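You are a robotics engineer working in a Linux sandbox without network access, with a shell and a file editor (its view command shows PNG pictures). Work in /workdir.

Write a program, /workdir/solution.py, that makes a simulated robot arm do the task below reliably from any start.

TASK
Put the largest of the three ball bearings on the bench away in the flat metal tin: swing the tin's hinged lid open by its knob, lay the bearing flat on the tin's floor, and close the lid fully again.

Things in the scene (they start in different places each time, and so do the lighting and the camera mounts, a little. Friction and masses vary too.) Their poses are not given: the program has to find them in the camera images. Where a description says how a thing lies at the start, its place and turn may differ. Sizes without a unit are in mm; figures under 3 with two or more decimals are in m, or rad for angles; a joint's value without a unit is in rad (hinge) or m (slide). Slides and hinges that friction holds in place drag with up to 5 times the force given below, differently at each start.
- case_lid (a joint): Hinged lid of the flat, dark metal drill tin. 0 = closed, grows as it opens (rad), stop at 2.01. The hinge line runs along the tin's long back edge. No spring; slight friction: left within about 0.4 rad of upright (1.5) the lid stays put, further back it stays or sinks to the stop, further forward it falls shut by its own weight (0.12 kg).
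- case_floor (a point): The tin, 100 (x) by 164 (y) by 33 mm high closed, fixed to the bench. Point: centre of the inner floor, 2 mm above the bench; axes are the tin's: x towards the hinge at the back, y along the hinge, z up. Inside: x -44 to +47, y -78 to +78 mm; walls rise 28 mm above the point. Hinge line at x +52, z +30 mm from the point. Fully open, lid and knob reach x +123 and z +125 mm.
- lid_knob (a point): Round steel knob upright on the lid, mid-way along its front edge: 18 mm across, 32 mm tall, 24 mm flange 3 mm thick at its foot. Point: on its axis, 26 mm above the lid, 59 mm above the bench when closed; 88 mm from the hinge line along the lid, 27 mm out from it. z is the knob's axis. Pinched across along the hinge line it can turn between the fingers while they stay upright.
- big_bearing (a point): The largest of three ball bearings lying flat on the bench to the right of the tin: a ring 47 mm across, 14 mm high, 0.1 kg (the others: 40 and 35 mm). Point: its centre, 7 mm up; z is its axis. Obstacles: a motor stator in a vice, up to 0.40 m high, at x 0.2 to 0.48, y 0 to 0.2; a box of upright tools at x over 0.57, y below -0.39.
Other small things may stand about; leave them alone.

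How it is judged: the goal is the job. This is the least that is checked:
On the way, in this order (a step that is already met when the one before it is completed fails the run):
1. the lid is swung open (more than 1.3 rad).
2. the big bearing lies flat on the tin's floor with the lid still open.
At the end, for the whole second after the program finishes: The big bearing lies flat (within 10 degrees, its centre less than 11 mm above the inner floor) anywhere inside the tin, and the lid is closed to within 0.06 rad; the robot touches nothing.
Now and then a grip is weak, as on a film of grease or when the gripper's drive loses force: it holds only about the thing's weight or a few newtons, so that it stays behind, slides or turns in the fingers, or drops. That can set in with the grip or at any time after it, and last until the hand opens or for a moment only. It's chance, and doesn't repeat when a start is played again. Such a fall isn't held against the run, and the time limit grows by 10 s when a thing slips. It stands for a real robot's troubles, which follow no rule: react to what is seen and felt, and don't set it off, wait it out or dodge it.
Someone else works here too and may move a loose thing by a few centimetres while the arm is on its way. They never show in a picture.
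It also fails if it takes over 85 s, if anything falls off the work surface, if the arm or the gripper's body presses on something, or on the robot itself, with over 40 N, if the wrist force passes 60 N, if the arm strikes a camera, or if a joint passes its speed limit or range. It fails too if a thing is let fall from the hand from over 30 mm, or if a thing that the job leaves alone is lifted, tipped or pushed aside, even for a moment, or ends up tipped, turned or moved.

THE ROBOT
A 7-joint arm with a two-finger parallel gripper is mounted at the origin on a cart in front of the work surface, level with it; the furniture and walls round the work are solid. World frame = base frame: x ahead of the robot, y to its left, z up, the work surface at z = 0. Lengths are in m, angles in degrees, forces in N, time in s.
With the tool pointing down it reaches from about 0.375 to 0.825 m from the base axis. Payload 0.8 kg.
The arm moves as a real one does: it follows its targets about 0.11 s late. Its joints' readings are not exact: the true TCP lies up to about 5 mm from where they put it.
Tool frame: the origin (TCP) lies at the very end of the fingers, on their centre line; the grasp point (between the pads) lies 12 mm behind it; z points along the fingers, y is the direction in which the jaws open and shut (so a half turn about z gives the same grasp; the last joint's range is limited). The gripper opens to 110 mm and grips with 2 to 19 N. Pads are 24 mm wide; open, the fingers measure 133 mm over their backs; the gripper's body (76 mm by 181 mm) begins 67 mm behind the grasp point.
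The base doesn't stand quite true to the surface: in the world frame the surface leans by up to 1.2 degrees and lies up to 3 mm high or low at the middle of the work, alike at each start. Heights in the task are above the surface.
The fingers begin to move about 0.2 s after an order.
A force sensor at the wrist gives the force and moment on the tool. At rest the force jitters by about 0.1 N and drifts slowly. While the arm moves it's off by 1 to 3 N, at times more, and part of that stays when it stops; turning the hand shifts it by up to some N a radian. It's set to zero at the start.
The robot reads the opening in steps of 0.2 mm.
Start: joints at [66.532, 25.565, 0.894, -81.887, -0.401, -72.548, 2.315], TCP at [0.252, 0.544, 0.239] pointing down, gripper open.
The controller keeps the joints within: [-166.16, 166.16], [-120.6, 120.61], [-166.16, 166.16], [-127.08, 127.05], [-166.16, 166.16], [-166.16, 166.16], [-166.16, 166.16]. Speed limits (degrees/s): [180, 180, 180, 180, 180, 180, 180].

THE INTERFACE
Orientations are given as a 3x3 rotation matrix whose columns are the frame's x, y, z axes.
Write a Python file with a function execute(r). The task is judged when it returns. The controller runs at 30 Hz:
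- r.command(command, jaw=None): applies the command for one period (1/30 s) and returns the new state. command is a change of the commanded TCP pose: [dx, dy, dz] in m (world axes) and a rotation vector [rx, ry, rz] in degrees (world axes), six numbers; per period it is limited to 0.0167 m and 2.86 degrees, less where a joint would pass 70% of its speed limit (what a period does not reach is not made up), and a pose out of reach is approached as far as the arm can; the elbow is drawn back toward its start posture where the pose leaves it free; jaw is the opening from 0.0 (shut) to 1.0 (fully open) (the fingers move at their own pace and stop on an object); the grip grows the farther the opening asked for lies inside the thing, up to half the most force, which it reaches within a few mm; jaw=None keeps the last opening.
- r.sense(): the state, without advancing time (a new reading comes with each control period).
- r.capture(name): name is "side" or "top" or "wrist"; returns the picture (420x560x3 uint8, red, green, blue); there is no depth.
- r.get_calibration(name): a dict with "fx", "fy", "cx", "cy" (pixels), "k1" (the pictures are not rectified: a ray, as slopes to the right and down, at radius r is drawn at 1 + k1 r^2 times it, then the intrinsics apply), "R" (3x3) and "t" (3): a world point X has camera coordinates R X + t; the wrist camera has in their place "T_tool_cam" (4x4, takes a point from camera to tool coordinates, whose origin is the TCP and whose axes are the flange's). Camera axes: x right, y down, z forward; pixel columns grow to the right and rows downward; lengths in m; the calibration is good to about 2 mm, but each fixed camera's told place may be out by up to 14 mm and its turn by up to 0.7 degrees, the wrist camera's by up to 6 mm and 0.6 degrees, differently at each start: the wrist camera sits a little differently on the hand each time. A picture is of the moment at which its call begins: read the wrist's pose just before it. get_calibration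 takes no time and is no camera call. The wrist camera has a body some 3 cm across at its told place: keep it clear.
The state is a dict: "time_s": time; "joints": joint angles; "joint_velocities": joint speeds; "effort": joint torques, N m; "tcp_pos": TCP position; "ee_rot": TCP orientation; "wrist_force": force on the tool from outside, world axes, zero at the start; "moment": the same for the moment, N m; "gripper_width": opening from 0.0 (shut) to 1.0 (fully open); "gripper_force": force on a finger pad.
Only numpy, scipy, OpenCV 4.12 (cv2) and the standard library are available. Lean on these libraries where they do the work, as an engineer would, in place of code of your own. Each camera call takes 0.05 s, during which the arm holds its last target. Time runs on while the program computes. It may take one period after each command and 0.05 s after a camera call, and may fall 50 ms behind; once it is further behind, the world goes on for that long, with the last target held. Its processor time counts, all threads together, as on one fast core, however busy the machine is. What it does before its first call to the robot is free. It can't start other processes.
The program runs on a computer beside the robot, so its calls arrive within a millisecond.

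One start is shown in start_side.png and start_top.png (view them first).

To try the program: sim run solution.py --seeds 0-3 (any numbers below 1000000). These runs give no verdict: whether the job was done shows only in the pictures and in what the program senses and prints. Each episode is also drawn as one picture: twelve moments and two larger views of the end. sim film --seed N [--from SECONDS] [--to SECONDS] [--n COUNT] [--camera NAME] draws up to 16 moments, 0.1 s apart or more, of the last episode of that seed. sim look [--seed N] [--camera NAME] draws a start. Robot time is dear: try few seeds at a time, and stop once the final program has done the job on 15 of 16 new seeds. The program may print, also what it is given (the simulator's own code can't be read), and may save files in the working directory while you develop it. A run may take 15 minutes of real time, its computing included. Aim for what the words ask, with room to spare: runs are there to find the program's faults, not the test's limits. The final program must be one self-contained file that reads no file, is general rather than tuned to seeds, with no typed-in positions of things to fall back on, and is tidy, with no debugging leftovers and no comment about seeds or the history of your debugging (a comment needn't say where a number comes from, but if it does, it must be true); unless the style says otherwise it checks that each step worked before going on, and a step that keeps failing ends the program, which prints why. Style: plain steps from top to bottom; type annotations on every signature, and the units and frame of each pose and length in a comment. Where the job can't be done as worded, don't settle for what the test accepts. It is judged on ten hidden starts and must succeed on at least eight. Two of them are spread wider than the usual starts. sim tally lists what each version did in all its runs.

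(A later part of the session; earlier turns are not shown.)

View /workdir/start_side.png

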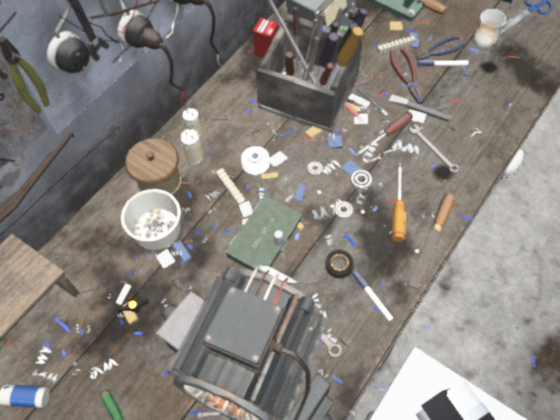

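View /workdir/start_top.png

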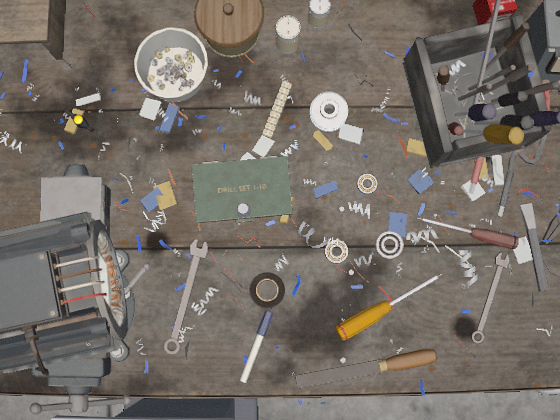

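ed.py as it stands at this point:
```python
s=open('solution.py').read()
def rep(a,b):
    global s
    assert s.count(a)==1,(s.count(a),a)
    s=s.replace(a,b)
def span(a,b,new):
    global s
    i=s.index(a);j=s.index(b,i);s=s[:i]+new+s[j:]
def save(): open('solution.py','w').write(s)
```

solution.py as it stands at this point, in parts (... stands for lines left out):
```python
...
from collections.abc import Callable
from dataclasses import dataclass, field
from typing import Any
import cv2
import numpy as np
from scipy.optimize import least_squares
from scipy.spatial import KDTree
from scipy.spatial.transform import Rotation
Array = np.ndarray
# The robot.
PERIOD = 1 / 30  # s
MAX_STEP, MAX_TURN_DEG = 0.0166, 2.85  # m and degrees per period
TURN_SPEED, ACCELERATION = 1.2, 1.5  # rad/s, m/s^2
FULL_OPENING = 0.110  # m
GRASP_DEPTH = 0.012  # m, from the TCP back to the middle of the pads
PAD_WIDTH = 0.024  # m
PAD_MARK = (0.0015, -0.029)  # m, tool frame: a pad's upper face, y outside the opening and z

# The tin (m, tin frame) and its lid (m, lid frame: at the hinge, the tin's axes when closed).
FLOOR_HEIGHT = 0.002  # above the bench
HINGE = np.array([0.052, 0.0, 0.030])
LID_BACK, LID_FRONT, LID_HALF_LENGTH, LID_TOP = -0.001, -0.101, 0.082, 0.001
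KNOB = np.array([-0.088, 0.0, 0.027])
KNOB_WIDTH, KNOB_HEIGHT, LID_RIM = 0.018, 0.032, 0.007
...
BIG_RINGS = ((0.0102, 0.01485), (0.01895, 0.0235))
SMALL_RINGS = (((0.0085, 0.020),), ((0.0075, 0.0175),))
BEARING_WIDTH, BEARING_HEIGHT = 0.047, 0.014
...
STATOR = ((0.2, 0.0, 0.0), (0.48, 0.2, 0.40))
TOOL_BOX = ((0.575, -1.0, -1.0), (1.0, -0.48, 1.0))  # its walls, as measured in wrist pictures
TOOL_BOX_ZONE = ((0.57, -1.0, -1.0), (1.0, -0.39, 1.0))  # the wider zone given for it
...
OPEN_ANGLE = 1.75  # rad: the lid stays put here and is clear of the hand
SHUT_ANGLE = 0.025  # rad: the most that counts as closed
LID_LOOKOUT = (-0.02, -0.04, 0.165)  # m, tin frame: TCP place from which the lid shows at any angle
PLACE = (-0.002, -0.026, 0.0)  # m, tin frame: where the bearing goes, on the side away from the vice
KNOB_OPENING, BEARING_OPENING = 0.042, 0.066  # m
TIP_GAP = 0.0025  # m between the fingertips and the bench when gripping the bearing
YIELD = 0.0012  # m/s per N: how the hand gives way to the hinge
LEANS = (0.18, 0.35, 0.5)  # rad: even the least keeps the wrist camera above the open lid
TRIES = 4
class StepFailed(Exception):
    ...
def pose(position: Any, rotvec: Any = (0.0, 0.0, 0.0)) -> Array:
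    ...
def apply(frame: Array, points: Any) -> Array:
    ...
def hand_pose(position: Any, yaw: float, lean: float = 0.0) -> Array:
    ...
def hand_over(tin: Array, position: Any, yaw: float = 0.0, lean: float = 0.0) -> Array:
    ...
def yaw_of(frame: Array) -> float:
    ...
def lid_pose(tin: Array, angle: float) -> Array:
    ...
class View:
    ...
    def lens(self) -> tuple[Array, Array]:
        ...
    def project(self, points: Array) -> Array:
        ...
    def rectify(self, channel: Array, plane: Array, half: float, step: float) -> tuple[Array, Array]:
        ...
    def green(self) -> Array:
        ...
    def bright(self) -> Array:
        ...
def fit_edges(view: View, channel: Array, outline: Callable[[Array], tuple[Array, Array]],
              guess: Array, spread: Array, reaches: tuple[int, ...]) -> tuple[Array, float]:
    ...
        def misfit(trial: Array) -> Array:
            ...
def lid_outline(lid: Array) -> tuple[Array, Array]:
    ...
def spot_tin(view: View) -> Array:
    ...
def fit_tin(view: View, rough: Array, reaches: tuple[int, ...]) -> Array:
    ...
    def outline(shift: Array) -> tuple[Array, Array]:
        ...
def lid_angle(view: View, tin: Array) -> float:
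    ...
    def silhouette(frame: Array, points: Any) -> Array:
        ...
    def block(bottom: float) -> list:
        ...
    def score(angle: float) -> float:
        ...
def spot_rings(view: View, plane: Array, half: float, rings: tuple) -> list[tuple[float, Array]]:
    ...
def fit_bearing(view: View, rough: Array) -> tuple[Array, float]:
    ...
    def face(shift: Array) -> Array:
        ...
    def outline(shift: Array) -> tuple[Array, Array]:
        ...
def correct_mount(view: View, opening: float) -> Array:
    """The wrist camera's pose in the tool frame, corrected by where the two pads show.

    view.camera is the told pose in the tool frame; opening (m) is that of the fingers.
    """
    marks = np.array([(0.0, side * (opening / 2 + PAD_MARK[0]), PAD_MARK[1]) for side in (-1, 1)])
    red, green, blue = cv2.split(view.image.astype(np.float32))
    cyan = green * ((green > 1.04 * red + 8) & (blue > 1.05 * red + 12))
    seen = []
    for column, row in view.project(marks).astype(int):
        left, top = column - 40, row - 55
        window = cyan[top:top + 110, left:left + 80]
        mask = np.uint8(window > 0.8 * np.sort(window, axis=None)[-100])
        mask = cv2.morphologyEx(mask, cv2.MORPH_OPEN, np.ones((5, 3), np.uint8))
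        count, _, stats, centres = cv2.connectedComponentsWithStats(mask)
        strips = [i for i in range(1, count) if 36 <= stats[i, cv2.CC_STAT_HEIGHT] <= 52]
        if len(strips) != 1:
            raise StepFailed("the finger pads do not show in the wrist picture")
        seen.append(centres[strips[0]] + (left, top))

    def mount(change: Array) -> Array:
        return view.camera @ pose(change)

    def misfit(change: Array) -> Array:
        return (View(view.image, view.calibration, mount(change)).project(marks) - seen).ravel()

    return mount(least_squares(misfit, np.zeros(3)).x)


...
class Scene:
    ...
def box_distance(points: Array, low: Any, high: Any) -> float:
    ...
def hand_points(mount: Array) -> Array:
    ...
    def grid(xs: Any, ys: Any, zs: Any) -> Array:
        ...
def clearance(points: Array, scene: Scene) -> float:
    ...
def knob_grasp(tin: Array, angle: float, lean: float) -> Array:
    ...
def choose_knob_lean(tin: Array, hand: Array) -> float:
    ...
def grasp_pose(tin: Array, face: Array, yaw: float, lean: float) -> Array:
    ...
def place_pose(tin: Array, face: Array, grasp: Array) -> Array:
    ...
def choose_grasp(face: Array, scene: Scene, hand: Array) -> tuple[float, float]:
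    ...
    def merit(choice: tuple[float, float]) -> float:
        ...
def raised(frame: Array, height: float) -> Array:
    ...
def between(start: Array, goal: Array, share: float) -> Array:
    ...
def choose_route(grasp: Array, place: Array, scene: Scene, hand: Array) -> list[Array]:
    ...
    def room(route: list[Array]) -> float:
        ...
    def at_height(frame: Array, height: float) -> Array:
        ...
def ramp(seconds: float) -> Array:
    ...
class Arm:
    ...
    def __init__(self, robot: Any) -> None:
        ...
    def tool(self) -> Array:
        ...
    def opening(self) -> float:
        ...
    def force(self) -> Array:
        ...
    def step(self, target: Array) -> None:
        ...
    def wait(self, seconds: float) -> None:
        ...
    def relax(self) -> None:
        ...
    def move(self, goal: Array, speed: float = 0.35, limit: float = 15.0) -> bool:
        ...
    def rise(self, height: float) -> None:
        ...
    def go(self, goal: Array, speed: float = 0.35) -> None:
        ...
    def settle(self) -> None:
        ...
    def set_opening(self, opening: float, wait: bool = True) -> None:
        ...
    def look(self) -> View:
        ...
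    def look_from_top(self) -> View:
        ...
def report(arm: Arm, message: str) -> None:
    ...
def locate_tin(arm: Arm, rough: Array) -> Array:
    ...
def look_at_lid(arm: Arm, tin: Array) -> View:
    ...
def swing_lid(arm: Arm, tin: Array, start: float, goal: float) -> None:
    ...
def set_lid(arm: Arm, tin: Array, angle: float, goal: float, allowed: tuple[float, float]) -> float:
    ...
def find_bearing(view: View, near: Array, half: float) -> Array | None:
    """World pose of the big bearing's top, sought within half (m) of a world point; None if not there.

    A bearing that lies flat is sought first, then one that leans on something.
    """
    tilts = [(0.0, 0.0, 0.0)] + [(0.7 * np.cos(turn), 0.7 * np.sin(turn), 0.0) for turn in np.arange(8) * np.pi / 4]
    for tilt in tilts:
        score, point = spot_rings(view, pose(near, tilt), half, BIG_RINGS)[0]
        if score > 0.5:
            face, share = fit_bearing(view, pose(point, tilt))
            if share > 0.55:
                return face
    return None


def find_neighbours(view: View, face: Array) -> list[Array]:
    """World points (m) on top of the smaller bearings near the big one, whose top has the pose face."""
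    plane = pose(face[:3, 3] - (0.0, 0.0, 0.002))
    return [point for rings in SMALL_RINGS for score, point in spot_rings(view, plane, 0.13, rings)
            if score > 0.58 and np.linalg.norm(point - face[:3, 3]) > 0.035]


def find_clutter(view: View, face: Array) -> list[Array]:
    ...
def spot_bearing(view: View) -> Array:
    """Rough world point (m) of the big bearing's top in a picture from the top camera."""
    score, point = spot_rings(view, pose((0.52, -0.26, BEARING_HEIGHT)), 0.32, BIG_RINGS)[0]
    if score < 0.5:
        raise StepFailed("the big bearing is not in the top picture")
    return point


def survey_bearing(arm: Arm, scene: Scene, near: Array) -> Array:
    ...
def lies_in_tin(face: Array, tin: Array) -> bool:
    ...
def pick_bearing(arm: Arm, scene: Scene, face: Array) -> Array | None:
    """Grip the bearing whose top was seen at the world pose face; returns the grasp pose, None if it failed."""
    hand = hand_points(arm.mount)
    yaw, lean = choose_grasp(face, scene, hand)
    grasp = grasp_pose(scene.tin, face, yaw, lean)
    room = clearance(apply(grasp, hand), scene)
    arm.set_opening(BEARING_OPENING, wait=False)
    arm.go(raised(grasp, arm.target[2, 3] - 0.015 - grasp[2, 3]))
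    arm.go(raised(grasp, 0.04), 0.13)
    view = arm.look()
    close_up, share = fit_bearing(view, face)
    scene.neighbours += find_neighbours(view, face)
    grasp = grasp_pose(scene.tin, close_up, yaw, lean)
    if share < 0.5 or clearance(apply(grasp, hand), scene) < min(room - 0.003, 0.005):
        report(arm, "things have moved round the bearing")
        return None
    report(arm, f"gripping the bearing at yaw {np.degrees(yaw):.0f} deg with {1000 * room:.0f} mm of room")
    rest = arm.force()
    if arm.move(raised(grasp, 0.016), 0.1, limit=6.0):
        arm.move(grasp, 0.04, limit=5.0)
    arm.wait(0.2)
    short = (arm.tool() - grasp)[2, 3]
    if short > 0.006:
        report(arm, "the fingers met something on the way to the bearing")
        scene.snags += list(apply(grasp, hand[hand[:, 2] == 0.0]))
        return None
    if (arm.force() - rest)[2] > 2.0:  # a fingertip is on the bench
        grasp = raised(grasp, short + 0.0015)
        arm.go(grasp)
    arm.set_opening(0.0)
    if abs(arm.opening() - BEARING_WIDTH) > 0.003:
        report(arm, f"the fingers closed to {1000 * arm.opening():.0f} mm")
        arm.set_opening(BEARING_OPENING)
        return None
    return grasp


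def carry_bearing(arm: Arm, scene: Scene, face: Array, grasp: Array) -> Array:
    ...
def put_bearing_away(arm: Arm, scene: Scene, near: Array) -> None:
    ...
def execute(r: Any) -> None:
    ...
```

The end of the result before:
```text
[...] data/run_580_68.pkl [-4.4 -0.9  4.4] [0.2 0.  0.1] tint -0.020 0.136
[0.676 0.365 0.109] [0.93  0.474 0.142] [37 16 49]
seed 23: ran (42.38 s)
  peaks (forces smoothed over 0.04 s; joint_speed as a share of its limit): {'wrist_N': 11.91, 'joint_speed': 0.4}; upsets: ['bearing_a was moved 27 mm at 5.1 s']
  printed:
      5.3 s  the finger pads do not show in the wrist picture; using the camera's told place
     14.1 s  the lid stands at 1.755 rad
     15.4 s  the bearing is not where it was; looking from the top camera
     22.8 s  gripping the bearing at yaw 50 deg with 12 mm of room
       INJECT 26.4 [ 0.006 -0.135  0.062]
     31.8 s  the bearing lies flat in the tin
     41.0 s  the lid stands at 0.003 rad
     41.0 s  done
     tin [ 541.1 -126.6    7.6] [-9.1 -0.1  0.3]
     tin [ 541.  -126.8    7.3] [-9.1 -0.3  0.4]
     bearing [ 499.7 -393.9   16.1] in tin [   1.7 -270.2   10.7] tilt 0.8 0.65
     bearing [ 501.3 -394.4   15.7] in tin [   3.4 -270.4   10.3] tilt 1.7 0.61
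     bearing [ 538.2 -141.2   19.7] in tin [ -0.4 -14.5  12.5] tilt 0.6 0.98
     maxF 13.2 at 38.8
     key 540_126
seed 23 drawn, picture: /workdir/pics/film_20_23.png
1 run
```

```bash
cd /workdir; python3 - <<'E'
import pickle,cv2,numpy as np
d=pickle.load(open('data/run_540_126.pkl','rb'));im=d['shots'][1][2]
a=cv2.resize(im[220:380,130:500,::-1],None,fx=4,fy=4,interpolation=cv2.INTER_CUBIC)
b=np.hstack([cv2.resize(d['shots'][i][2][60:300,130:500,::-1],None,fx=2,fy=2,interpolation=cv2.INTER_CUBIC) for i in (6,7)])
cv2.imwrite('m.png',np.vstack([a,b]))
print(im[310,175:200]);print(im[310,440:465])
E
```

View /workdir/m.png

```text
[[119 116 102]
 [120 115 103]
 [124 126 116]
 [132 159 161]
 [146 198 214]
 [151 212 226]
 [151 215 228]
 [146 207 224]
 [116 164 179]
 [ 85 119 130]
 [ 86 123 131]
 [ 91 128 137]
 [ 85 118 128]
 [ 79 109 119]
 [ 89 126 138]
 [ 88 122 134]
 [ 92 129 142]
 [120 169 180]
 [124 173 188]
 [ 99 137 149]
 [ 77  98 104]
 [ 97 100  91]
 [115 106  89]
 [118 108  90]
 [122 111  92]]
[[125 176 192]
 [127 178 192]
 [127 179 194]
 [125 176 193]
 [124 176 192]
 [124 175 192]
 [128 179 196]
 [129 180 196]
 [128 178 193]
 [125 175 191]
 [128 182 195]
 [142 200 218]
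 [162 223 235]
 [160 220 232]
 [159 219 231]
 [159 219 230]
 [157 217 230]
 [160 219 230]
 [182 221 226]
 [216 221 215]
 [228 221 203]
 [229 221 199]
 [231 224 203]
 [230 224 201]
 [230 223 201]]
```

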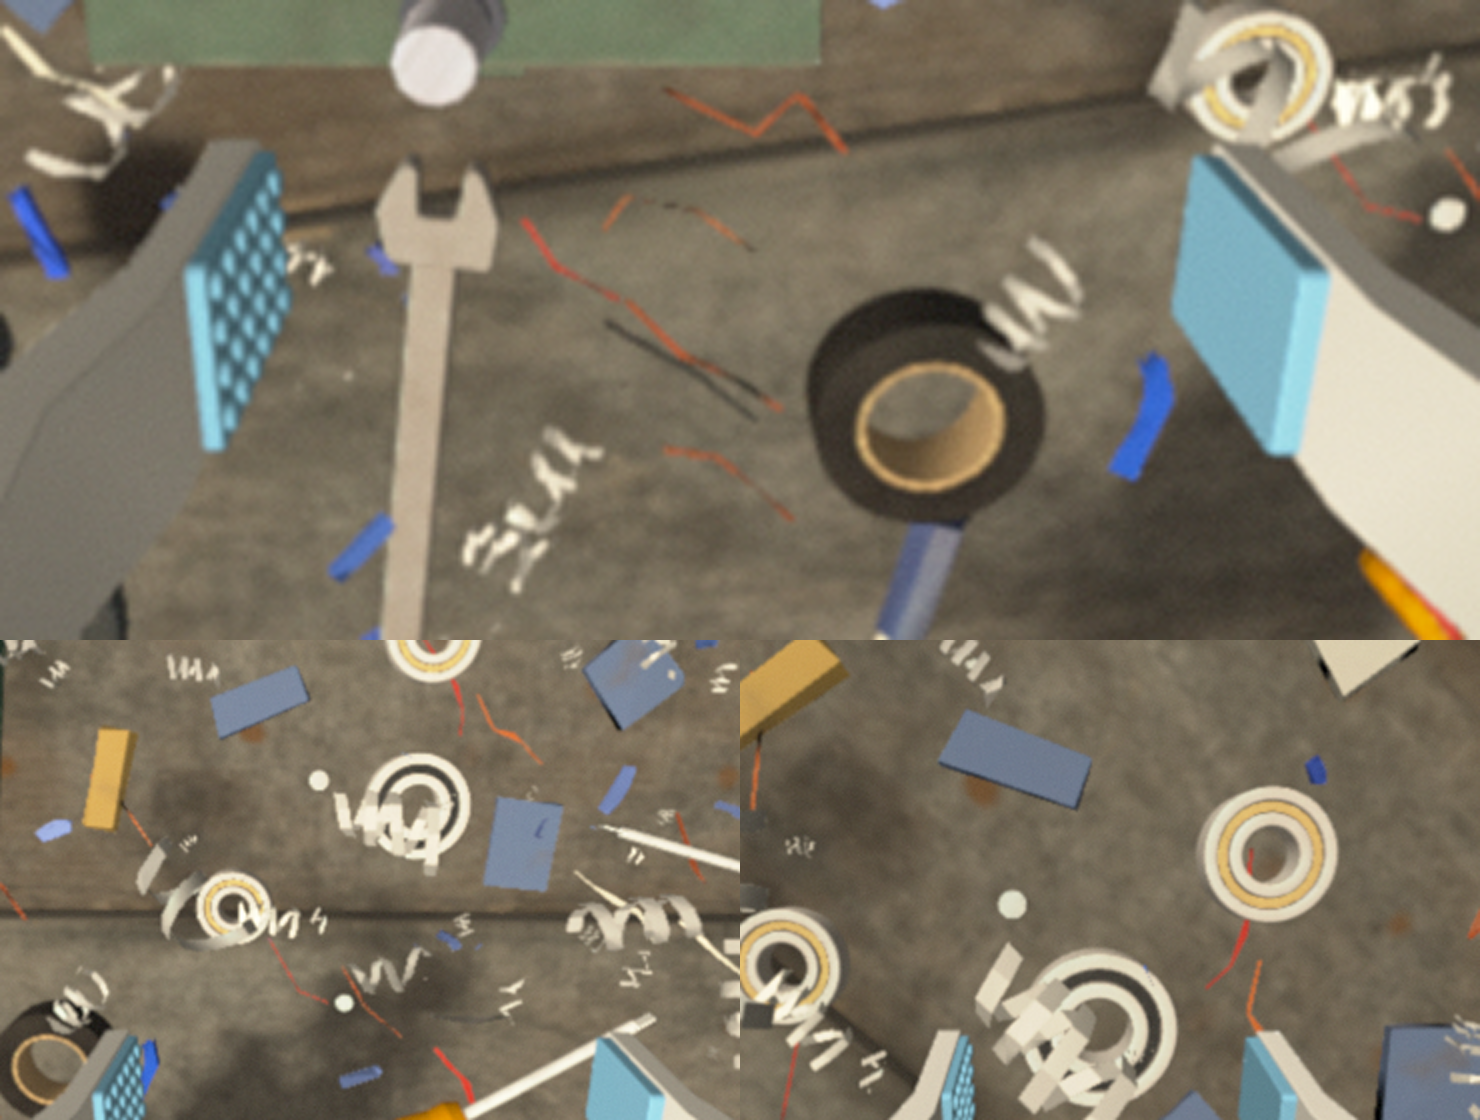

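```bash
cd /workdir; cat > a7.py <<'E'
from solution import *
import pickle,glob
np.set_printoptions(precision=2,suppress=True)
def pads(im,c,T,w):
    v=View(im,c,T);marks=np.array([(0,s*(w/2+.0015),-.015) for s in (-1,1)])
    r,g,b=cv2.split(cv2.GaussianBlur(im,(0,0),.8).astype(np.float32))
    m=np.uint8((np.minimum(g,b)-r>0.13*g+2)&(b-g<g-r+5));m=cv2.morphologyEx(m,cv2.MORPH_OPEN,np.ones((5,5),np.uint8))
    n,_,st,ce=cv2.connectedComponentsWithStats(m);o=[]
    for p in v.project(marks):
        i=max((i for i in range(1,n) if np.linalg.norm(ce[i]-p)<40),key=lambda i:st[i,4]);o.append((ce[i],st[i,4]))
    return o
rng=np.random.default_rng(0);bad=[];mv=[];good=[];nb=[]
for f in sorted(glob.glob('data/run_[0-9]*.pkl')):
    d=pickle.load(open(f,'rb'));c=d['cal']['wrist'];T=np.array(c['T_tool_cam']);M=d['rec'][0][1] if d['rec'][0][0]=='correct_mount' else T
    res=[];ar=[]
    for n,s,im in d['shots']:
        if n!='wrist': continue
        if s['gripper_width']>.99:
            w=s['gripper_width']*.11;o=pads(im,c,T,w);v=View(im,c,M);pts=[]
            for (uv,a),sg in zip(o,(-1,1)):
                r=least_squares(lambda p:v.project(np.array([[p[0],sg*(w/2+.0015),p[1]]]))[0]-uv,[0,-.015]);pts+=list(r.x*1000);
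            res.append(pts);ar.append([a for _,a in o])
        P=pose(s['tcp_pos']);P[:3,:3]=s['ee_rot'];v=View(im,c,P@M)
        for sc,p in spot_rings(v,pose((*(s['tcp_pos'][:2]+(.045,0)),.012)),.14,BIG_RINGS):
            F,sh=fit_bearing(v,pose(p));(good if sc>.6 else bad).append((sc,sh))
            if sc>.6:
                for k in range(2):
                    a=rng.uniform(0,6.3);r=rng.uniform(.004,.03);F2,s2=fit_bearing(v,pose(p+r*np.array([np.cos(a),np.sin(a),0])))
                    if np.linalg.norm((F2-F)[:3,3])>.003: mv.append((r,s2))
    print(f,np.median(res,0),np.ptp(res,axis=0),np.min(ar,0),np.max(ar,0))
print('good',np.array(sorted(good,key=lambda x:x[1])[:5]));print('bad',np.array(sorted(bad,key=lambda x:-x[1])[:6]),np.array(sorted(bad)[-5:]));print('moved',np.array(sorted(mv,key=lambda x:-x[1])[:6]))
E
python3 a7.py
```

```text
data/run_486_250.pkl [ -0.99 -17.13  -0.02 -17.33] [0.29 0.16 0.21 0.13] [1112 1479] [1130 1492]
data/run_527_60.pkl [ -0.47 -17.87   0.33 -17.78] [0.31 0.16 0.18 0.31] [1148 1746] [1170 1786]
data/run_539_115.pkl [ -0.92 -17.31  -0.22 -16.97] [0.11 0.33 0.15 0.23] [1153 1755] [1169 1788]
data/run_540_126.pkl [ -3.61 -17.05   0.58 -24.82] [0.21 0.32 0.23 0.12] [1209 1807] [1237 1827]
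data/run_564_111.pkl [ -0.54 -17.37  -0.06 -17.35] [0.19 0.22 0.12 0.22] [1194 1762] [1205 1791]
data/run_566_57.pkl [  0.05 -17.    -0.72 -17.27] [0.16 0.32 0.26 0.19] [1288 1654] [1312 1682]
data/run_567_64.pkl [ -1.01 -17.26   0.05 -17.47] [0.22 0.2  0.37 0.17] [1085 1516] [1112 1579]
data/run_577_66.pkl [ -1.13 -16.85  -0.23 -17.95] [0.3  0.56 0.32 0.47] [1188 1505] [1221 1544]
data/run_580_68.pkl [ -0.65 -16.81  -0.44 -17.96] [0.18 0.43 0.23 0.46] [1266 1820] [1300 1860]
good [[0.68 0.61]
 [0.76 0.63]
 [0.79 0.65]
 [0.89 0.88]
 [0.8  0.88]]
bad [[0.43 0.45]
 [0.32 0.44]
 [0.43 0.43]
 [0.44 0.42]
 [0.3  0.42]
 [0.43 0.41]] [[0.43 0.39]
 [0.43 0.38]
 [0.44 0.42]
 [0.44 0.38]
 [0.46 0.35]]
moved [[0.02 0.37]
 [0.03 0.36]
 [0.03 0.36]
 [0.02 0.36]
 [0.03 0.35]
 [0.03 0.35]]
```

```bash
cd /workdir; python3 - <<'E'
from ed import *
span("PAD_MARK = (","\n\n# The tin","PAD_MARK = (0.0015, -0.0173)  # m, tool frame: middle of a pad's silhouette, y outside the opening and z")
span("    red, green, blue = cv2.split(view.image","    def mount(change",'''    red, green, blue = cv2.split(np.float32(cv2.GaussianBlur(view.image, (0, 0), 0.8)))
    cyan = (np.minimum(green, blue) - red > 0.13 * green + 2) & (blue - green < green - red + 5)
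    cyan = cv2.morphologyEx(np.uint8(cyan), cv2.MORPH_OPEN, np.ones((5, 5), np.uint8))
    _, _, stats, centres = cv2.connectedComponentsWithStats(cyan)
    pads = centres[(stats[:, cv2.CC_STAT_AREA] > 800) & (stats[:, cv2.CC_STAT_AREA] < 2400)]
    gaps, nearest = KDTree(pads).query(view.project(marks))
    if gaps.max() > 40:
        raise StepFailed("the finger pads do not show in the wrist picture")

''')
rep(".project(marks) - seen)",".project(marks) - pads[nearest])")
rep('''        if score > 0.5:
            face, share = fit_bearing(view, pose(point, tilt))
            if share > 0.55:
                return face
''','''        face, share = fit_bearing(view, pose(point, tilt))
        if score > 0.48 and score + share > 1.02:
            return face
''')
rep("    if share < 0.5 or clearance","    if share < 0.45 or clearance")
rep("if score > 0.58 and","if score > 0.52 and")
rep('''    if score < 0.5:
        raise StepFailed("the big''','''    if score < 0.4:
        raise StepFailed("the big''')
save()
E
python3 - <<'E'
from solution import *
import pickle,glob
np.set_printoptions(precision=1,suppress=True)
for f in sorted(glob.glob('data/run_*.pkl')):
    d=pickle.load(open(f,'rb'));c=d['cal']['wrist'];T=np.array(c['T_tool_cam']);n,s,im=d['shots'][1]
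    print(f,(correct_mount(View(im,c,T),s['gripper_width']*.11)-T)[:3,3]*1000,(d['rec'][0][1]-T)[:3,3]*1000 if d['rec'] else '')
try: correct_mount(View(im*0,c,T),.11)
except StepFailed as e: print(e)
E
cat solution.py; awk 'length>120' solution.py
```

```text
data/run_486_250.pkl [ 2.9  2.7 -3.1] [ 2.4  2.8 -3.1]
data/run_527_60.pkl [ 3.1 -4.9 -0.3] [ 3.  -4.9 -0.8]
data/run_539_115.pkl [ 2.7 -2.8  1.4] [ 2.1 -2.8  1.6]
data/run_540_126.pkl [ 1.  -1.5  4.6] [ 459.9 -115.2  159.1]
data/run_564_111.pkl [-1.1 -1.2  2.4] [-1.4 -1.1  2.3]
data/run_566_57.pkl [-0.4  4.2  1.7] [-0.7  4.1  1.9]
data/run_567_64.pkl [-1.6 -1.2 -4.7] [-2.  -1.1 -4.9]
data/run_577_66.pkl [1.6 2.8 0.9] [1.1 3.  0.8]
data/run_580_68.pkl [-4.  -1.1  4.4] [-4.4 -0.9  4.4]
data/run_none.pkl [-1.6 -1.2 -4.7] 
the finger pads do not show in the wrist picture
"""Open the drill tin, lay the largest bearing in it and close the lid again.

Lengths are in m and forces in N. Angles are in rad unless a name ends in _DEG.
Frames: "world" is the robot's base; "tool" is at the TCP (z along the fingers, y along the jaws);
"tin" is at the centre of the tin's inner floor (x to the hinge, y along it, z up).
A pose is a 4x4 matrix that takes points from its own frame to the world frame.
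"""
from collections.abc import Callable
from dataclasses import dataclass, field
from typing import Any

import cv2
import numpy as np
from scipy.optimize import least_squares
from scipy.spatial import KDTree
from scipy.spatial.transform import Rotation

Array = np.ndarray

# The robot.
PERIOD = 1 / 30  # s
MAX_STEP, MAX_TURN_DEG = 0.0166, 2.85  # m and degrees per period
TURN_SPEED, ACCELERATION = 1.2, 1.5  # rad/s, m/s^2
FULL_OPENING = 0.110  # m
GRASP_DEPTH = 0.012  # m, from the TCP back to the middle of the pads
PAD_WIDTH = 0.024  # m
PAD_MARK = (0.0015, -0.0173)  # m, tool frame: middle of a pad's silhouette, y outside the opening and z

# The tin (m, tin frame) and its lid (m, lid frame: at the hinge, the tin's axes when closed).
FLOOR_HEIGHT = 0.002  # above the bench
HINGE = np.array([0.052, 0.0, 0.030])
LID_BACK, LID_FRONT, LID_HALF_LENGTH, LID_TOP = -0.001, -0.101, 0.082, 0.001
KNOB = np.array([-0.088, 0.0, 0.027])
KNOB_WIDTH, KNOB_HEIGHT, LID_RIM = 0.018, 0.032, 0.007

# The bearings (m): bright rings on a face as (inner radius, outer radius), and their height.
BIG_RINGS = ((0.0102, 0.01485), (0.01895, 0.0235))
SMALL_RINGS = (((0.0085, 0.020),), ((0.0075, 0.0175),))
BEARING_WIDTH, BEARING_HEIGHT = 0.047, 0.014

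# Fixed obstacles as (lowest corner, highest corner), m, world frame.
STATOR = ((0.2, 0.0, 0.0), (0.48, 0.2, 0.40))
TOOL_BOX = ((0.575, -1.0, -1.0), (1.0, -0.48, 1.0))  # its walls, as measured in wrist pictures
TOOL_BOX_ZONE = ((0.57, -1.0, -1.0), (1.0, -0.39, 1.0))  # the wider zone given for it

# The plan.
OPEN_ANGLE = 1.75  # rad: the lid stays put here and is clear of the hand
SHUT_ANGLE = 0.025  # rad: the most that counts as closed
LID_LOOKOUT = (-0.02, -0.04, 0.165)  # m, tin frame: TCP place from which the lid shows at any angle
PLACE = (-0.002, -0.026, 0.0)  # m, tin frame: where the bearing goes, on the side away from the vice
KNOB_OPENING, BEARING_OPENING = 0.042, 0.066  # m
TIP_GAP = 0.0025  # m between the fingertips and the bench when gripping the bearing
YIELD = 0.0012  # m/s per N: how the hand gives way to the hinge
LEANS = (0.18, 0.35, 0.5)  # rad: even the least keeps the wrist camera above the open lid
TRIES = 4


class StepFailed(Exception):
    """A step did not work; the message says why."""


# ---------------------------------------------------------------- geometry

def pose(position: Any, rotvec: Any = (0.0, 0.0, 0.0)) -> Array:
    """The pose with this position (m) and rotation vector (rad)."""
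    matrix = np.eye(4)
    matrix[:3, :3] = Rotation.from_rotvec(rotvec).as_matrix()
    matrix[:3, 3] = position
    return matrix


def apply(frame: Array, points: Any) -> Array:
    """Points (m) given in a frame, expressed in that frame's parent."""
    return np.asarray(points) @ frame[:3, :3].T + frame[:3, 3]


def hand_pose(position: Any, yaw: float, lean: float = 0.0) -> Array:
    """Tool pose with the fingers down and the camera towards yaw; lean (rad) raises the camera."""
    matrix = pose(position)
    matrix[:3, :3] = Rotation.from_euler("ZYX", [yaw, -lean, np.pi]).as_matrix()
    return matrix


def hand_over(tin: Array, position: Any, yaw: float = 0.0, lean: float = 0.0) -> Array:
    """Like hand_pose at a world position (m), but with yaw and "down" taken from the tin's axes."""
    return tin @ hand_pose(apply(np.linalg.inv(tin), position), yaw, lean)


def yaw_of(frame: Array) -> float:
    """Heading (rad) of a frame's x axis in the world."""
    return float(np.arctan2(frame[1, 0], frame[0, 0]))


def lid_pose(tin: Array, angle: float) -> Array:
    """World pose of the lid frame at this opening angle (rad)."""
    return tin @ pose(HINGE, (0.0, angle, 0.0))


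# ---------------------------------------------------------------- pictures

@dataclass
class View:
    """A picture with the world pose of the camera that took it."""
    image: Array
    calibration: dict
    camera: Array

    def lens(self) -> tuple[Array, Array]:
        """OpenCV's camera matrix and distortion."""
        c = self.calibration
        return (np.array([[c["fx"], 0, c["cx"]], [0, c["fy"], c["cy"]], [0, 0, 1.0]]),
                np.array([c["k1"], 0, 0, 0.0]))

    def project(self, points: Array) -> Array:
        """Pixels of world points (m)."""
        local = apply(np.linalg.inv(self.camera), points)
        return cv2.projectPoints(local, np.zeros(3), np.zeros(3), *self.lens())[0][:, 0]

    def rectify(self, channel: Array, plane: Array, half: float, step: float) -> tuple[Array, Array]:
        """Resample a channel on a plane's x-y square of +-half (m), step (m) to the pixel.

        Also returns the matrix that takes (column, row, 1) to world points (m).
        """
        to_plane = np.array([[step, 0, -half], [0, step, -half], [0, 0, 0], [0, 0, 1.0]])
        to_camera = (np.linalg.inv(self.camera) @ plane @ to_plane)[:3]
        size = round(2 * half / step) + 1
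        maps = cv2.initUndistortRectifyMap(*self.lens(), np.linalg.inv(to_camera), np.eye(3),
                                           (size, size), cv2.CV_32FC1)
        flat = cv2.remap(channel, *maps, cv2.INTER_LINEAR, borderValue=float(np.median(channel[::8, ::8])))
        return flat, (plane @ to_plane)[:3]

    def green(self) -> Array:
        """A channel in which the tin's paint stands out."""
        return cv2.GaussianBlur(self.image @ np.float32([-0.75, 1.0, -0.25]), (0, 0), 0.8)

    def bright(self) -> Array:
        """A channel in which bare steel stands out."""
        return cv2.cvtColor(self.image, cv2.COLOR_RGB2GRAY).astype(np.float32)


def fit_edges(view: View, channel: Array, outline: Callable[[Array], tuple[Array, Array]],
              guess: Array, spread: Array, reaches: tuple[int, ...]) -> tuple[Array, float]:
    """Fit a model's edges to the picture; returns its parameters and the share of edge found.

    outline(parameters) gives world points (m) on the edges and the directions in which the channel
    falls there. spread is how far each parameter may be from the guess; reaches are in pixels.
    """
    parameters, share = guess, 0.0
    for reach in reaches:
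        points, outward = outline(parameters)
        pixels = view.project(points)
        normals = view.project(points + 0.001 * outward) - pixels
        normals /= np.linalg.norm(normals, axis=1, keepdims=True)
        steps = np.arange(-reach - 1, reach + 1.01, 0.25)
        probes = (pixels[:, None] + normals[:, None] * steps[:, None]).astype(np.float32)
        profile = cv2.remap(channel, probes, None, cv2.INTER_CUBIC, borderMode=cv2.BORDER_REPLICATE)
        fall = profile[:, :-8] - profile[:, 8:]
        edges = pixels + normals * steps[4:-4][fall.argmax(axis=1), None]
        clear = fall.max(axis=1) > max(0.4 * np.percentile(fall.max(axis=1), 70), 3.0)

        def misfit(trial: Array) -> Array:
            across = ((view.project(outline(trial)[0]) - edges) * normals).sum(axis=1)
            return np.r_[across[clear], (trial - guess) / spread]

        fit = least_squares(misfit, parameters, loss="cauchy", f_scale=reach / 4, x_scale=spread, max_nfev=8)
        parameters = fit.x
        share = float((np.abs(fit.fun[:-len(guess)]) < 1.0).sum() / len(points))
    return parameters, share


def lid_outline(lid: Array) -> tuple[Array, Array]:
    """World points (m) round the lid's outer face, and their outward directions."""
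    along = np.linspace(-LID_HALF_LENGTH + 0.004, LID_HALF_LENGTH - 0.004, 40)
    across = np.linspace(LID_FRONT + 0.004, LID_BACK - 0.004, 26)
    rows = [(LID_FRONT, y, LID_TOP, -1, 0, 0) for y in along if abs(y) > 0.022]
    rows += [(LID_BACK, y, LID_TOP, 1, 0, 0) for y in along if not 0.034 < abs(y) < 0.066]
    rows += [(x, side * LID_HALF_LENGTH, LID_TOP, 0, side, 0) for x in across for side in (-1, 1)]
    table = np.array(rows)
    return apply(lid, table[:, :3]), table[:, 3:] @ lid[:3, :3].T


def spot_tin(view: View) -> Array:
    """Rough world pose of the closed tin: the green rectangle of the lid's size on the bench."""
    step, lid_height = 0.003, FLOOR_HEIGHT + HINGE[2] + LID_TOP
    green = np.clip(view.green() / (view.bright() + 10), -0.05, 0.18)
    flat, to_world = view.rectify(green, pose((0.55, -0.15, lid_height)), 0.33, step)
    size = np.array([LID_BACK - LID_FRONT, 2 * LID_HALF_LENGTH]) / step
    found = []
    for yaw_deg in range(-45, 46, 3):
        inner, outer = np.zeros((2, 75, 75), np.float32)
        for mask, margin in ((inner, 0), (outer, 7)):
            corners = cv2.boxPoints(((37, 37), tuple(size + margin), yaw_deg))
            cv2.fillConvexPoly(mask, np.int32(corners * 16), 1, shift=4)
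        rim = outer - inner
        _, contrast, _, at = cv2.minMaxLoc(cv2.filter2D(flat, -1, inner / inner.sum() - rim / rim.sum()))
        found.append((contrast, yaw_deg, at))
    contrast, yaw_deg, at = max(found)
    if contrast < 0.04:
        raise StepFailed("the tin is not in the top picture")
    x, y, _ = to_world @ (*at, 1)
    return pose((x, y, FLOOR_HEIGHT), (0.0, 0.0, np.radians(yaw_deg)))


def fit_tin(view: View, rough: Array, reaches: tuple[int, ...]) -> Array:
    """World pose of the closed tin from a wrist picture of its lid."""
    def outline(shift: Array) -> tuple[Array, Array]:
        return lid_outline(lid_pose(rough @ pose(shift[:3], shift[3:]), 0.0))

    spread = np.array([0.03, 0.03, 0.01, 0.01, 0.01, 0.1])
    shift, share = fit_edges(view, view.green(), outline, np.zeros(6), spread, reaches)
    if share < 0.5:
        raise StepFailed(f"only {share:.0%} of the lid's outline shows in the wrist picture")
    return rough @ pose(shift[:3], shift[3:])


def lid_angle(view: View, tin: Array) -> float:
    """Opening angle (rad) at which the outlines of lid and knob best explain the green in the picture."""
    def silhouette(frame: Array, points: Any) -> Array:
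        hull = cv2.convexHull(np.int32(16 * view.project(apply(frame, points))))
        return cv2.fillConvexPoly(np.zeros(view.image.shape[:2], np.uint8), hull, 1, shift=4)

    def block(bottom: float) -> list:
        return [(x, y, z) for x in (LID_FRONT, LID_BACK) for y in (-LID_HALF_LENGTH, LID_HALF_LENGTH)
                for z in (bottom, LID_TOP)]

    tint = view.green() / (view.bright() + 15)
    green = np.clip((tint - np.median(tint) - 0.085) / 0.04, -1, 1)
    on_box = silhouette(lid_pose(tin, 0.0), block(-HINGE[2])) > 0
    for_lid = np.where(on_box, np.minimum(green, 0.1), green)  # the box is green whatever the lid does
    knob = [(KNOB[0] + KNOB_WIDTH / 2 * np.cos(turn), KNOB_WIDTH / 2 * np.sin(turn), LID_TOP + height)
            for turn in np.arange(12) * np.pi / 6 for height in (0.0, KNOB_HEIGHT)]

    def score(angle: float) -> float:
        lid = lid_pose(tin, angle)
        on_knob = silhouette(lid, knob) > 0
        on_lid = (silhouette(lid, block(LID_TOP - LID_RIM)) > 0) & ~on_knob
        return for_lid[on_lid].sum() - green[on_knob].sum()

    rough = max(np.arange(0.0, 2.05, 0.04), key=score)
    if rough > 0.2:
        return float(max(rough + np.arange(-0.04, 0.041, 0.005), key=score))
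    fine, _ = fit_edges(view, view.green(), lambda angle: lid_outline(lid_pose(tin, angle[0])),
                        np.array([rough]), np.array([1.0]), (4, 2))
    return float(fine[0])


def spot_rings(view: View, plane: Array, half: float, rings: tuple) -> list[tuple[float, Array]]:
    """The four best matches (correlation, world point in m) of a ring pattern on a square of a plane."""
    step, reach = 0.001, round(rings[-1][1] * 1000) + 4
    radius = step * np.hypot(*np.mgrid[-reach:reach + 1, -reach:reach + 1])
    template = sum(np.clip(np.minimum(radius - inner, outer - radius) / step + 0.5, 0, 1) for inner, outer in rings)
    flat, to_world = view.rectify(view.bright(), plane, half, step)
    match = cv2.matchTemplate(flat, cv2.GaussianBlur(np.float32(template), (0, 0), 0.7), cv2.TM_CCOEFF_NORMED)
    found = []
    for _ in range(4):
        _, score, _, (column, row) = cv2.minMaxLoc(match)
        found.append((score, to_world @ (column + reach, row + reach, 1)))
        cv2.circle(match, (column, row), 30, -1.0, cv2.FILLED)
    return found


def fit_bearing(view: View, rough: Array) -> tuple[Array, float]:
    """World pose of the big bearing's upper face near a rough one, and the share of its edges found."""
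    turns = np.linspace(0, 2 * np.pi, 32, endpoint=False)
    spokes = np.c_[np.cos(turns), np.sin(turns), 0 * turns]
    points = np.vstack([radius * spokes for ring in BIG_RINGS for radius in ring])
    outward = np.vstack([-spokes, spokes] * len(BIG_RINGS))

    def face(shift: Array) -> Array:
        return rough @ pose(shift[:3], (shift[3], shift[4], 0.0))

    def outline(shift: Array) -> tuple[Array, Array]:
        frame = face(shift)
        return apply(frame, points), outward @ frame[:3, :3].T

    spread = np.array([0.02, 0.02, 0.02, 0.1, 0.1])
    shift, share = fit_edges(view, view.bright(), outline, np.zeros(5), spread, (4, 3, 2))
    return face(shift), share


def correct_mount(view: View, opening: float) -> Array:
    """The wrist camera's pose in the tool frame, corrected by where the two pads show.

    view.camera is the told pose in the tool frame; opening (m) is that of the fingers.
    """
    marks = np.array([(0.0, side * (opening / 2 + PAD_MARK[0]), PAD_MARK[1]) for side in (-1, 1)])
    red, green, blue = cv2.split(np.float32(cv2.GaussianBlur(view.image, (0, 0), 0.8)))
    cyan = (np.minimum(green, blue) - red > 0.13 * green + 2) & (blue - green < green - red + 5)
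    cyan = cv2.morphologyEx(np.uint8(cyan), cv2.MORPH_OPEN, np.ones((5, 5), np.uint8))
    _, _, stats, centres = cv2.connectedComponentsWithStats(cyan)
    pads = centres[(stats[:, cv2.CC_STAT_AREA] > 800) & (stats[:, cv2.CC_STAT_AREA] < 2400)]
    gaps, nearest = KDTree(pads).query(view.project(marks))
    if gaps.max() > 40:
        raise StepFailed("the finger pads do not show in the wrist picture")

    def mount(change: Array) -> Array:
        return view.camera @ pose(change)
< truncated lines 309-436 >
...------------------------------------------------------ the arm

def ramp(seconds: float) -> Array:
    """One share of the way per period, rising smoothly to 1; its top rate is 1.5 times the mean."""
    time = np.linspace(0, 1, int(seconds / PERIOD) + 3)[1:]
    return time * time * (3 - 2 * time)


class Arm:
    """Smooth tool motions, the fingers and the cameras."""

    def __init__(self, robot: Any) -> None:
        self.robot = robot
        self.state = robot.sense()
        self.target = self.tool()  # commanded world pose of the tool
        self.jaw = 1.0
        self.last_wide = self.target[:3, 3]  # m, world: where the fingers last were a bearing's width apart
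        self.wrist = robot.get_calibration("wrist")
        self.mount = np.array(self.wrist["T_tool_cam"])  # camera pose in the tool frame

    def tool(self) -> Array:
        """Measured world pose of the tool."""
        matrix = pose(self.state["tcp_pos"])
        matrix[:3, :3] = self.state["ee_rot"]
        return matrix

    def opening(self) -> float:
        """Distance between the pads (m)."""
        return self.state["gripper_width"] * FULL_OPENING

    def force(self) -> Array:
        """Force on the tool (N, world axes)."""
        return np.array(self.state["wrist_force"])

    def step(self, target: Array) -> None:
        """Command this world pose of the tool, or as much of the way to it as one period allows."""
        shift = (target - self.target)[:3, 3]
        turn = Rotation.from_matrix(target[:3, :3] @ self.target[:3, :3].T).as_rotvec(degrees=True)
        share = 1 / max(1.0, np.linalg.norm(shift) / MAX_STEP, np.linalg.norm(turn) / MAX_TURN_DEG)
        self.state = self.robot.command(share * np.r_[shift, turn], self.jaw)
        self.target = between(self.target, target, share)
        if self.opening() > BEARING_WIDTH - 0.005:
            self.last_wide = self.tool()[:3, 3]

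    def wait(self, seconds: float) -> None:
        """Hold the target."""
        for _ in range(round(seconds / PERIOD)):
            self.step(self.target)

    def relax(self) -> None:
        """Draw the target back to where the tool is, so that it stops pushing."""
        here = self.tool()
        for _ in range(3):
            self.step(here)

    def move(self, goal: Array, speed: float = 0.35, limit: float = 15.0) -> bool:
        """Go straight to a world pose at up to speed (m/s); False if stopped by a force over limit (N)."""
        start, rest = self.target, self.force()
        length = np.linalg.norm((goal - start)[:3, 3])
        turn = Rotation.from_matrix(start[:3, :3].T @ goal[:3, :3]).magnitude()
        for share in ramp(max(1.5 * length / speed, 1.5 * turn / TURN_SPEED, np.sqrt(6 * length / ACCELERATION))):
            self.step(between(start, goal, share))
            if np.linalg.norm(self.force() - rest) > limit and np.linalg.norm(self.force()) > np.linalg.norm(rest):
                self.relax()
                return False
        return True

    def rise(self, height: float) -> None:
        """Go straight up to this world height (m), unless the TCP is about there or higher."""
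        if self.target[2, 3] < height - 0.01:
            self.go(raised(self.target, height - self.target[2, 3]))

    def go(self, goal: Array, speed: float = 0.35) -> None:
        """Move to a world pose through free space."""
        if not self.move(goal, speed):
            raise StepFailed("the hand met something on its way")

    def settle(self) -> None:
        """Let the arm come to rest in free space; if it fell short, take where it is as the target."""
        self.wait(0.35)
        if np.linalg.norm((self.tool() - self.target)[:3, 3]) > 0.006:
            self.wait(0.4)
            self.target = self.tool()

    def set_opening(self, opening: float, wait: bool = True) -> None:
        """Order this opening (m) and, if asked, wait until the fingers stop."""
        self.jaw = opening / FULL_OPENING
        if wait:
            self.wait(0.3)
            for _ in range(20):
                before = self.opening()
                self.wait(0.1)
                if abs(self.opening() - before) < 0.0005:
                    break

    def look(self) -> View:
        """A wrist picture, taken at rest."""
        self.settle()
        return View(self.robot.capture("wrist"), self.wrist, self.tool() @ self.mount)

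    def look_from_top(self) -> View:
        """A picture from the fixed top camera."""
        calibration = self.robot.get_calibration("top")
        to_camera = pose(calibration["t"])
        to_camera[:3, :3] = calibration["R"]
        return View(self.robot.capture("top"), calibration, np.linalg.inv(to_camera))


# ---------------------------------------------------------------- the steps

def report(arm: Arm, message: str) -> None:
    """Print a line of progress."""
    print(f"{arm.state['time_s']:5.1f} s  {message}")


def locate_tin(arm: Arm, rough: Array) -> Array:
    """Cross the stator, correct the wrist camera's mount and return the tin's world pose."""
    height = STATOR[1][2] + 0.06
    lookout = hand_pose(apply(rough, LID_LOOKOUT), yaw_of(rough))
    lookout[1, 3] = min(lookout[1, 3], STATOR[0][1] - 0.13)
    crossed = raised(lookout, height - lookout[2, 3])
    crossed[0, 3] = max(crossed[0, 3], 0.53)
    arm.rise(height)
    arm.go(crossed, 0.45)
    arm.go(lookout)
    view = arm.look()
    try:
        arm.mount = correct_mount(View(view.image, arm.wrist, arm.mount), arm.opening())
    except StepFailed as failure:
        report(arm, f"{failure}; using the camera's told place")
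    view.camera = arm.tool() @ arm.mount
    tin = fit_tin(view, rough, (30, 12, 4, 2))
    return fit_tin(look_at_lid(arm, tin), tin, (4, 2))


def look_at_lid(arm: Arm, tin: Array) -> View:
    """Rise clear of the lid and take a wrist picture of the whole tin."""
    lookout = hand_pose(apply(tin, LID_LOOKOUT), yaw_of(tin))
    arm.rise(lookout[2, 3] - 0.01)
    arm.set_opening(FULL_OPENING, wait=False)
    arm.go(lookout)
    return arm.look()


def swing_lid(arm: Arm, tin: Array, start: float, goal: float) -> None:
    """Pinch the knob, take the lid from one angle to another (rad) and let go."""
    lean = choose_knob_lean(tin, hand_points(arm.mount))
    grasp = knob_grasp(tin, start, lean)
    arm.set_opening(KNOB_OPENING, wait=False)
    arm.go(raised(grasp, 0.045))
    arm.settle()
    if not arm.move(grasp, 0.08, limit=8.0):
        report(arm, "the fingers met something on the way to the knob")
        return
    rest, give = arm.force(), np.zeros(3)  # give: m, world frame
    arm.set_opening(0.0)
    for share in ramp(0.5 + 1.5 * abs(goal - start)):
        angle, load = start + share * (goal - start), arm.force() - rest
        if abs(arm.opening() - KNOB_WIDTH) > 0.004 or np.linalg.norm(load) > 25.0:
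            report(arm, f"the hold on the knob failed ({1000 * arm.opening():.0f} mm, {np.linalg.norm(load):.0f} N)")
            break
        swing = lid_pose(tin, angle)[:3, :3] @ np.cross((0.0, 1.0, 0.0), KNOB / np.linalg.norm(KNOB))
        give = np.clip(give + YIELD * PERIOD * load, -0.008, 0.008)
        give -= swing * (swing @ give)
        arm.step(pose(give) @ knob_grasp(tin, angle, lean))
    else:
        arm.wait(0.15)
        if goal == 0.0:
            arm.move(raised(arm.target, -0.012), 0.025, limit=6.0)
    arm.relax()
    arm.set_opening(KNOB_OPENING)


def set_lid(arm: Arm, tin: Array, angle: float, goal: float, allowed: tuple[float, float]) -> float:
    """Swing the lid from angle to goal until it is seen in the allowed range; returns its angle (all rad)."""
    for _ in range(TRIES):
        swing_lid(arm, tin, angle, goal)
        angle = lid_angle(look_at_lid(arm, tin), tin)
        report(arm, f"the lid stands at {angle:.3f} rad")
        if allowed[0] <= angle <= allowed[1]:
            return angle
    raise StepFailed(f"the lid would not go to {goal:.2f} rad")


def find_bearing(view: View, near: Array, half: float) -> Array | None:
    """World pose of the big bearing's top, sought within half (m) of a world point; None if not there.

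    A bearing that lies flat is sought first, then one that leans on something.
    """
    tilts = [(0.0, 0.0, 0.0)] + [(0.7 * np.cos(turn), 0.7 * np.sin(turn), 0.0) for turn in np.arange(8) * np.pi / 4]
    for tilt in tilts:
        score, point = spot_rings(view, pose(near, tilt), half, BIG_RINGS)[0]
        face, share = fit_bearing(view, pose(point, tilt))
        if score > 0.48 and score + share > 1.02:
            return face
    return None


def find_neighbours(view: View, face: Array) -> list[Array]:
    """World points (m) on top of the smaller bearings near the big one, whose top has the pose face."""
    plane = pose(face[:3, 3] - (0.0, 0.0, 0.002))
    return [point for rings in SMALL_RINGS for score, point in spot_rings(view, plane, 0.13, rings)
            if score > 0.52 and np.linalg.norm(point - face[:3, 3]) > 0.035]


def find_clutter(view: View, face: Array) -> list[Array]:
    """World points (m) of bulky-looking things round the big bearing, whose top has the pose face."""
    step = 0.002
    flat, to_world = view.rectify(view.bright(), pose(face[:3, 3]), 0.08, step)
    contrast = flat / np.median(flat)
    things = np.uint8((contrast > 1.45) | (contrast < 0.5))
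    cv2.circle(things, (len(flat) // 2,) * 2, round(BEARING_WIDTH / 2 / step) + 2, 0, cv2.FILLED)
    rows, columns = np.nonzero(cv2.morphologyEx(things, cv2.MORPH_OPEN, np.ones((4, 4), np.uint8)))
    return list(np.c_[columns, rows, np.ones(len(rows))] @ to_world.T)


def spot_bearing(view: View) -> Array:
    """Rough world point (m) of the big bearing's top in a picture from the top camera."""
    score, point = spot_rings(view, pose((0.52, -0.26, BEARING_HEIGHT)), 0.32, BIG_RINGS)[0]
    if score < 0.4:
        raise StepFailed("the big bearing is not in the top picture")
    return point


def survey_bearing(arm: Arm, scene: Scene, near: Array) -> Array:
    """Look for the bearing from above a world point (m); returns its top's pose and notes what is near."""
    for _ in range(2):
        y = np.clip(near[1], TOOL_BOX[1][1] + 0.12, STATOR[0][1] - 0.11)
        lookout = hand_pose((near[0] - 0.045, y, LID_LOOKOUT[2]), 0.0)
        arm.rise(lookout[2, 3] - 0.005)
        arm.set_opening(FULL_OPENING, wait=False)
        arm.go(lookout)
        view = arm.look()
        face = find_bearing(view, near, 0.14)
        if face is not None:
            scene.neighbours, scene.clutter = find_neighbours(view, face), find_clutter(view, face)
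            return face
        report(arm, "the bearing is not where it was; looking from the top camera")
        arm.go(raised(arm.target, 0.2))
        arm.go(hand_pose((0.15, -0.48, arm.target[2, 3]), -1.0))
        arm.settle()
        near = spot_bearing(arm.look_from_top())
    raise StepFailed("the big bearing cannot be found")


def lies_in_tin(face: Array, tin: Array) -> bool:
    """Whether a bearing whose top has this world pose lies flat on the tin's floor."""
    local = np.linalg.inv(tin) @ face
    x, y, z = local[:3, 3]
    return bool(abs(x) < 0.04 and abs(y) < 0.07 and z < BEARING_HEIGHT + 0.006 and local[2, 2] > np.cos(0.17))


def pick_bearing(arm: Arm, scene: Scene, face: Array) -> Array | None:
    """Grip the bearing whose top was seen at the world pose face; returns the grasp pose, None if it failed."""
    hand = hand_points(arm.mount)
    yaw, lean = choose_grasp(face, scene, hand)
    grasp = grasp_pose(scene.tin, face, yaw, lean)
    room = clearance(apply(grasp, hand), scene)
    arm.set_opening(BEARING_OPENING, wait=False)
    arm.go(raised(grasp, arm.target[2, 3] - 0.015 - grasp[2, 3]))
    arm.go(raised(grasp, 0.04), 0.13)
    view = arm.look()
    close_up, share = fit_bearing(view, face)
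    scene.neighbours += find_neighbours(view, face)
    grasp = grasp_pose(scene.tin, close_up, yaw, lean)
    if share < 0.45 or clearance(apply(grasp, hand), scene) < min(room - 0.003, 0.005):
        report(arm, "things have moved round the bearing")
        return None
    report(arm, f"gripping the bearing at yaw {np.degrees(yaw):.0f} deg with {1000 * room:.0f} mm of room")
    rest = arm.force()
    if arm.move(raised(grasp, 0.016), 0.1, limit=6.0):
        arm.move(grasp, 0.04, limit=5.0)
    arm.wait(0.2)
    short = (arm.tool() - grasp)[2, 3]
    if short > 0.006:
        report(arm, "the fingers met something on the way to the bearing")
        scene.snags += list(apply(grasp, hand[hand[:, 2] == 0.0]))
        return None
    if (arm.force() - rest)[2] > 2.0:  # a fingertip is on the bench
        grasp = raised(grasp, short + 0.0015)
        arm.go(grasp)
    arm.set_opening(0.0)
    if abs(arm.opening() - BEARING_WIDTH) > 0.003:
        report(arm, f"the fingers closed to {1000 * arm.opening():.0f} mm")
        arm.set_opening(BEARING_OPENING)
        return None
    return grasp


def carry_bearing(arm: Arm, scene: Scene, face: Array, grasp: Array) -> Array:
    """Take the gripped bearing to the tin and set it down; face and grasp are world poses at the pick.

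    Returns the world point (m) at which it left the fingers.
    """
    place = place_pose(scene.tin, face, grasp)
    for waypoint in choose_route(grasp, place, scene, hand_points(arm.mount)):
        arm.go(waypoint, 0.25)
        arm.wait(0.35)
        if arm.opening() < 0.008:
            report(arm, "the bearing slipped out")
            return arm.last_wide
    if arm.move(raised(place, 0.018), 0.07, limit=6.0):
        arm.move(raised(place, -0.006), 0.022, limit=5.0)
    left_at = arm.last_wide
    arm.go(raised(arm.tool(), 0.002))
    arm.set_opening(BEARING_WIDTH + 0.012)
    return left_at


def put_bearing_away(arm: Arm, scene: Scene, near: Array) -> None:
    """Move the bearing, last seen near a world point (m), until it is seen lying flat in the tin."""
    face = survey_bearing(arm, scene, near)
    for _ in range(TRIES + 1):
        grasp = pick_bearing(arm, scene, face)
        near = face[:3, 3] if grasp is None else carry_bearing(arm, scene, face, grasp)
        face = survey_bearing(arm, scene, np.r_[near[:2], scene.tin[2, 3] + BEARING_HEIGHT])
        if lies_in_tin(face, scene.tin):
            report(arm, "the bearing lies flat in the tin")
            return
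    raise StepFailed("the bearing would not go into the tin")


def execute(r: Any) -> None:
    """Do the job, or print why it could not be done."""
    arm = Arm(r)
    try:
        overview = arm.look_from_top()
        bearing = spot_bearing(overview)
        tin = locate_tin(arm, spot_tin(overview))
        angle = set_lid(arm, tin, 0.0, OPEN_ANGLE, (1.55, 2.1))
        put_bearing_away(arm, Scene(tin, angle), bearing)
        angle = lid_angle(look_at_lid(arm, tin), tin)
        set_lid(arm, tin, angle, 0.0, (-0.1, SHUT_ANGLE))
        report(arm, "done")
    except StepFailed as failure:
        report(arm, f"stopped: {failure}")
```

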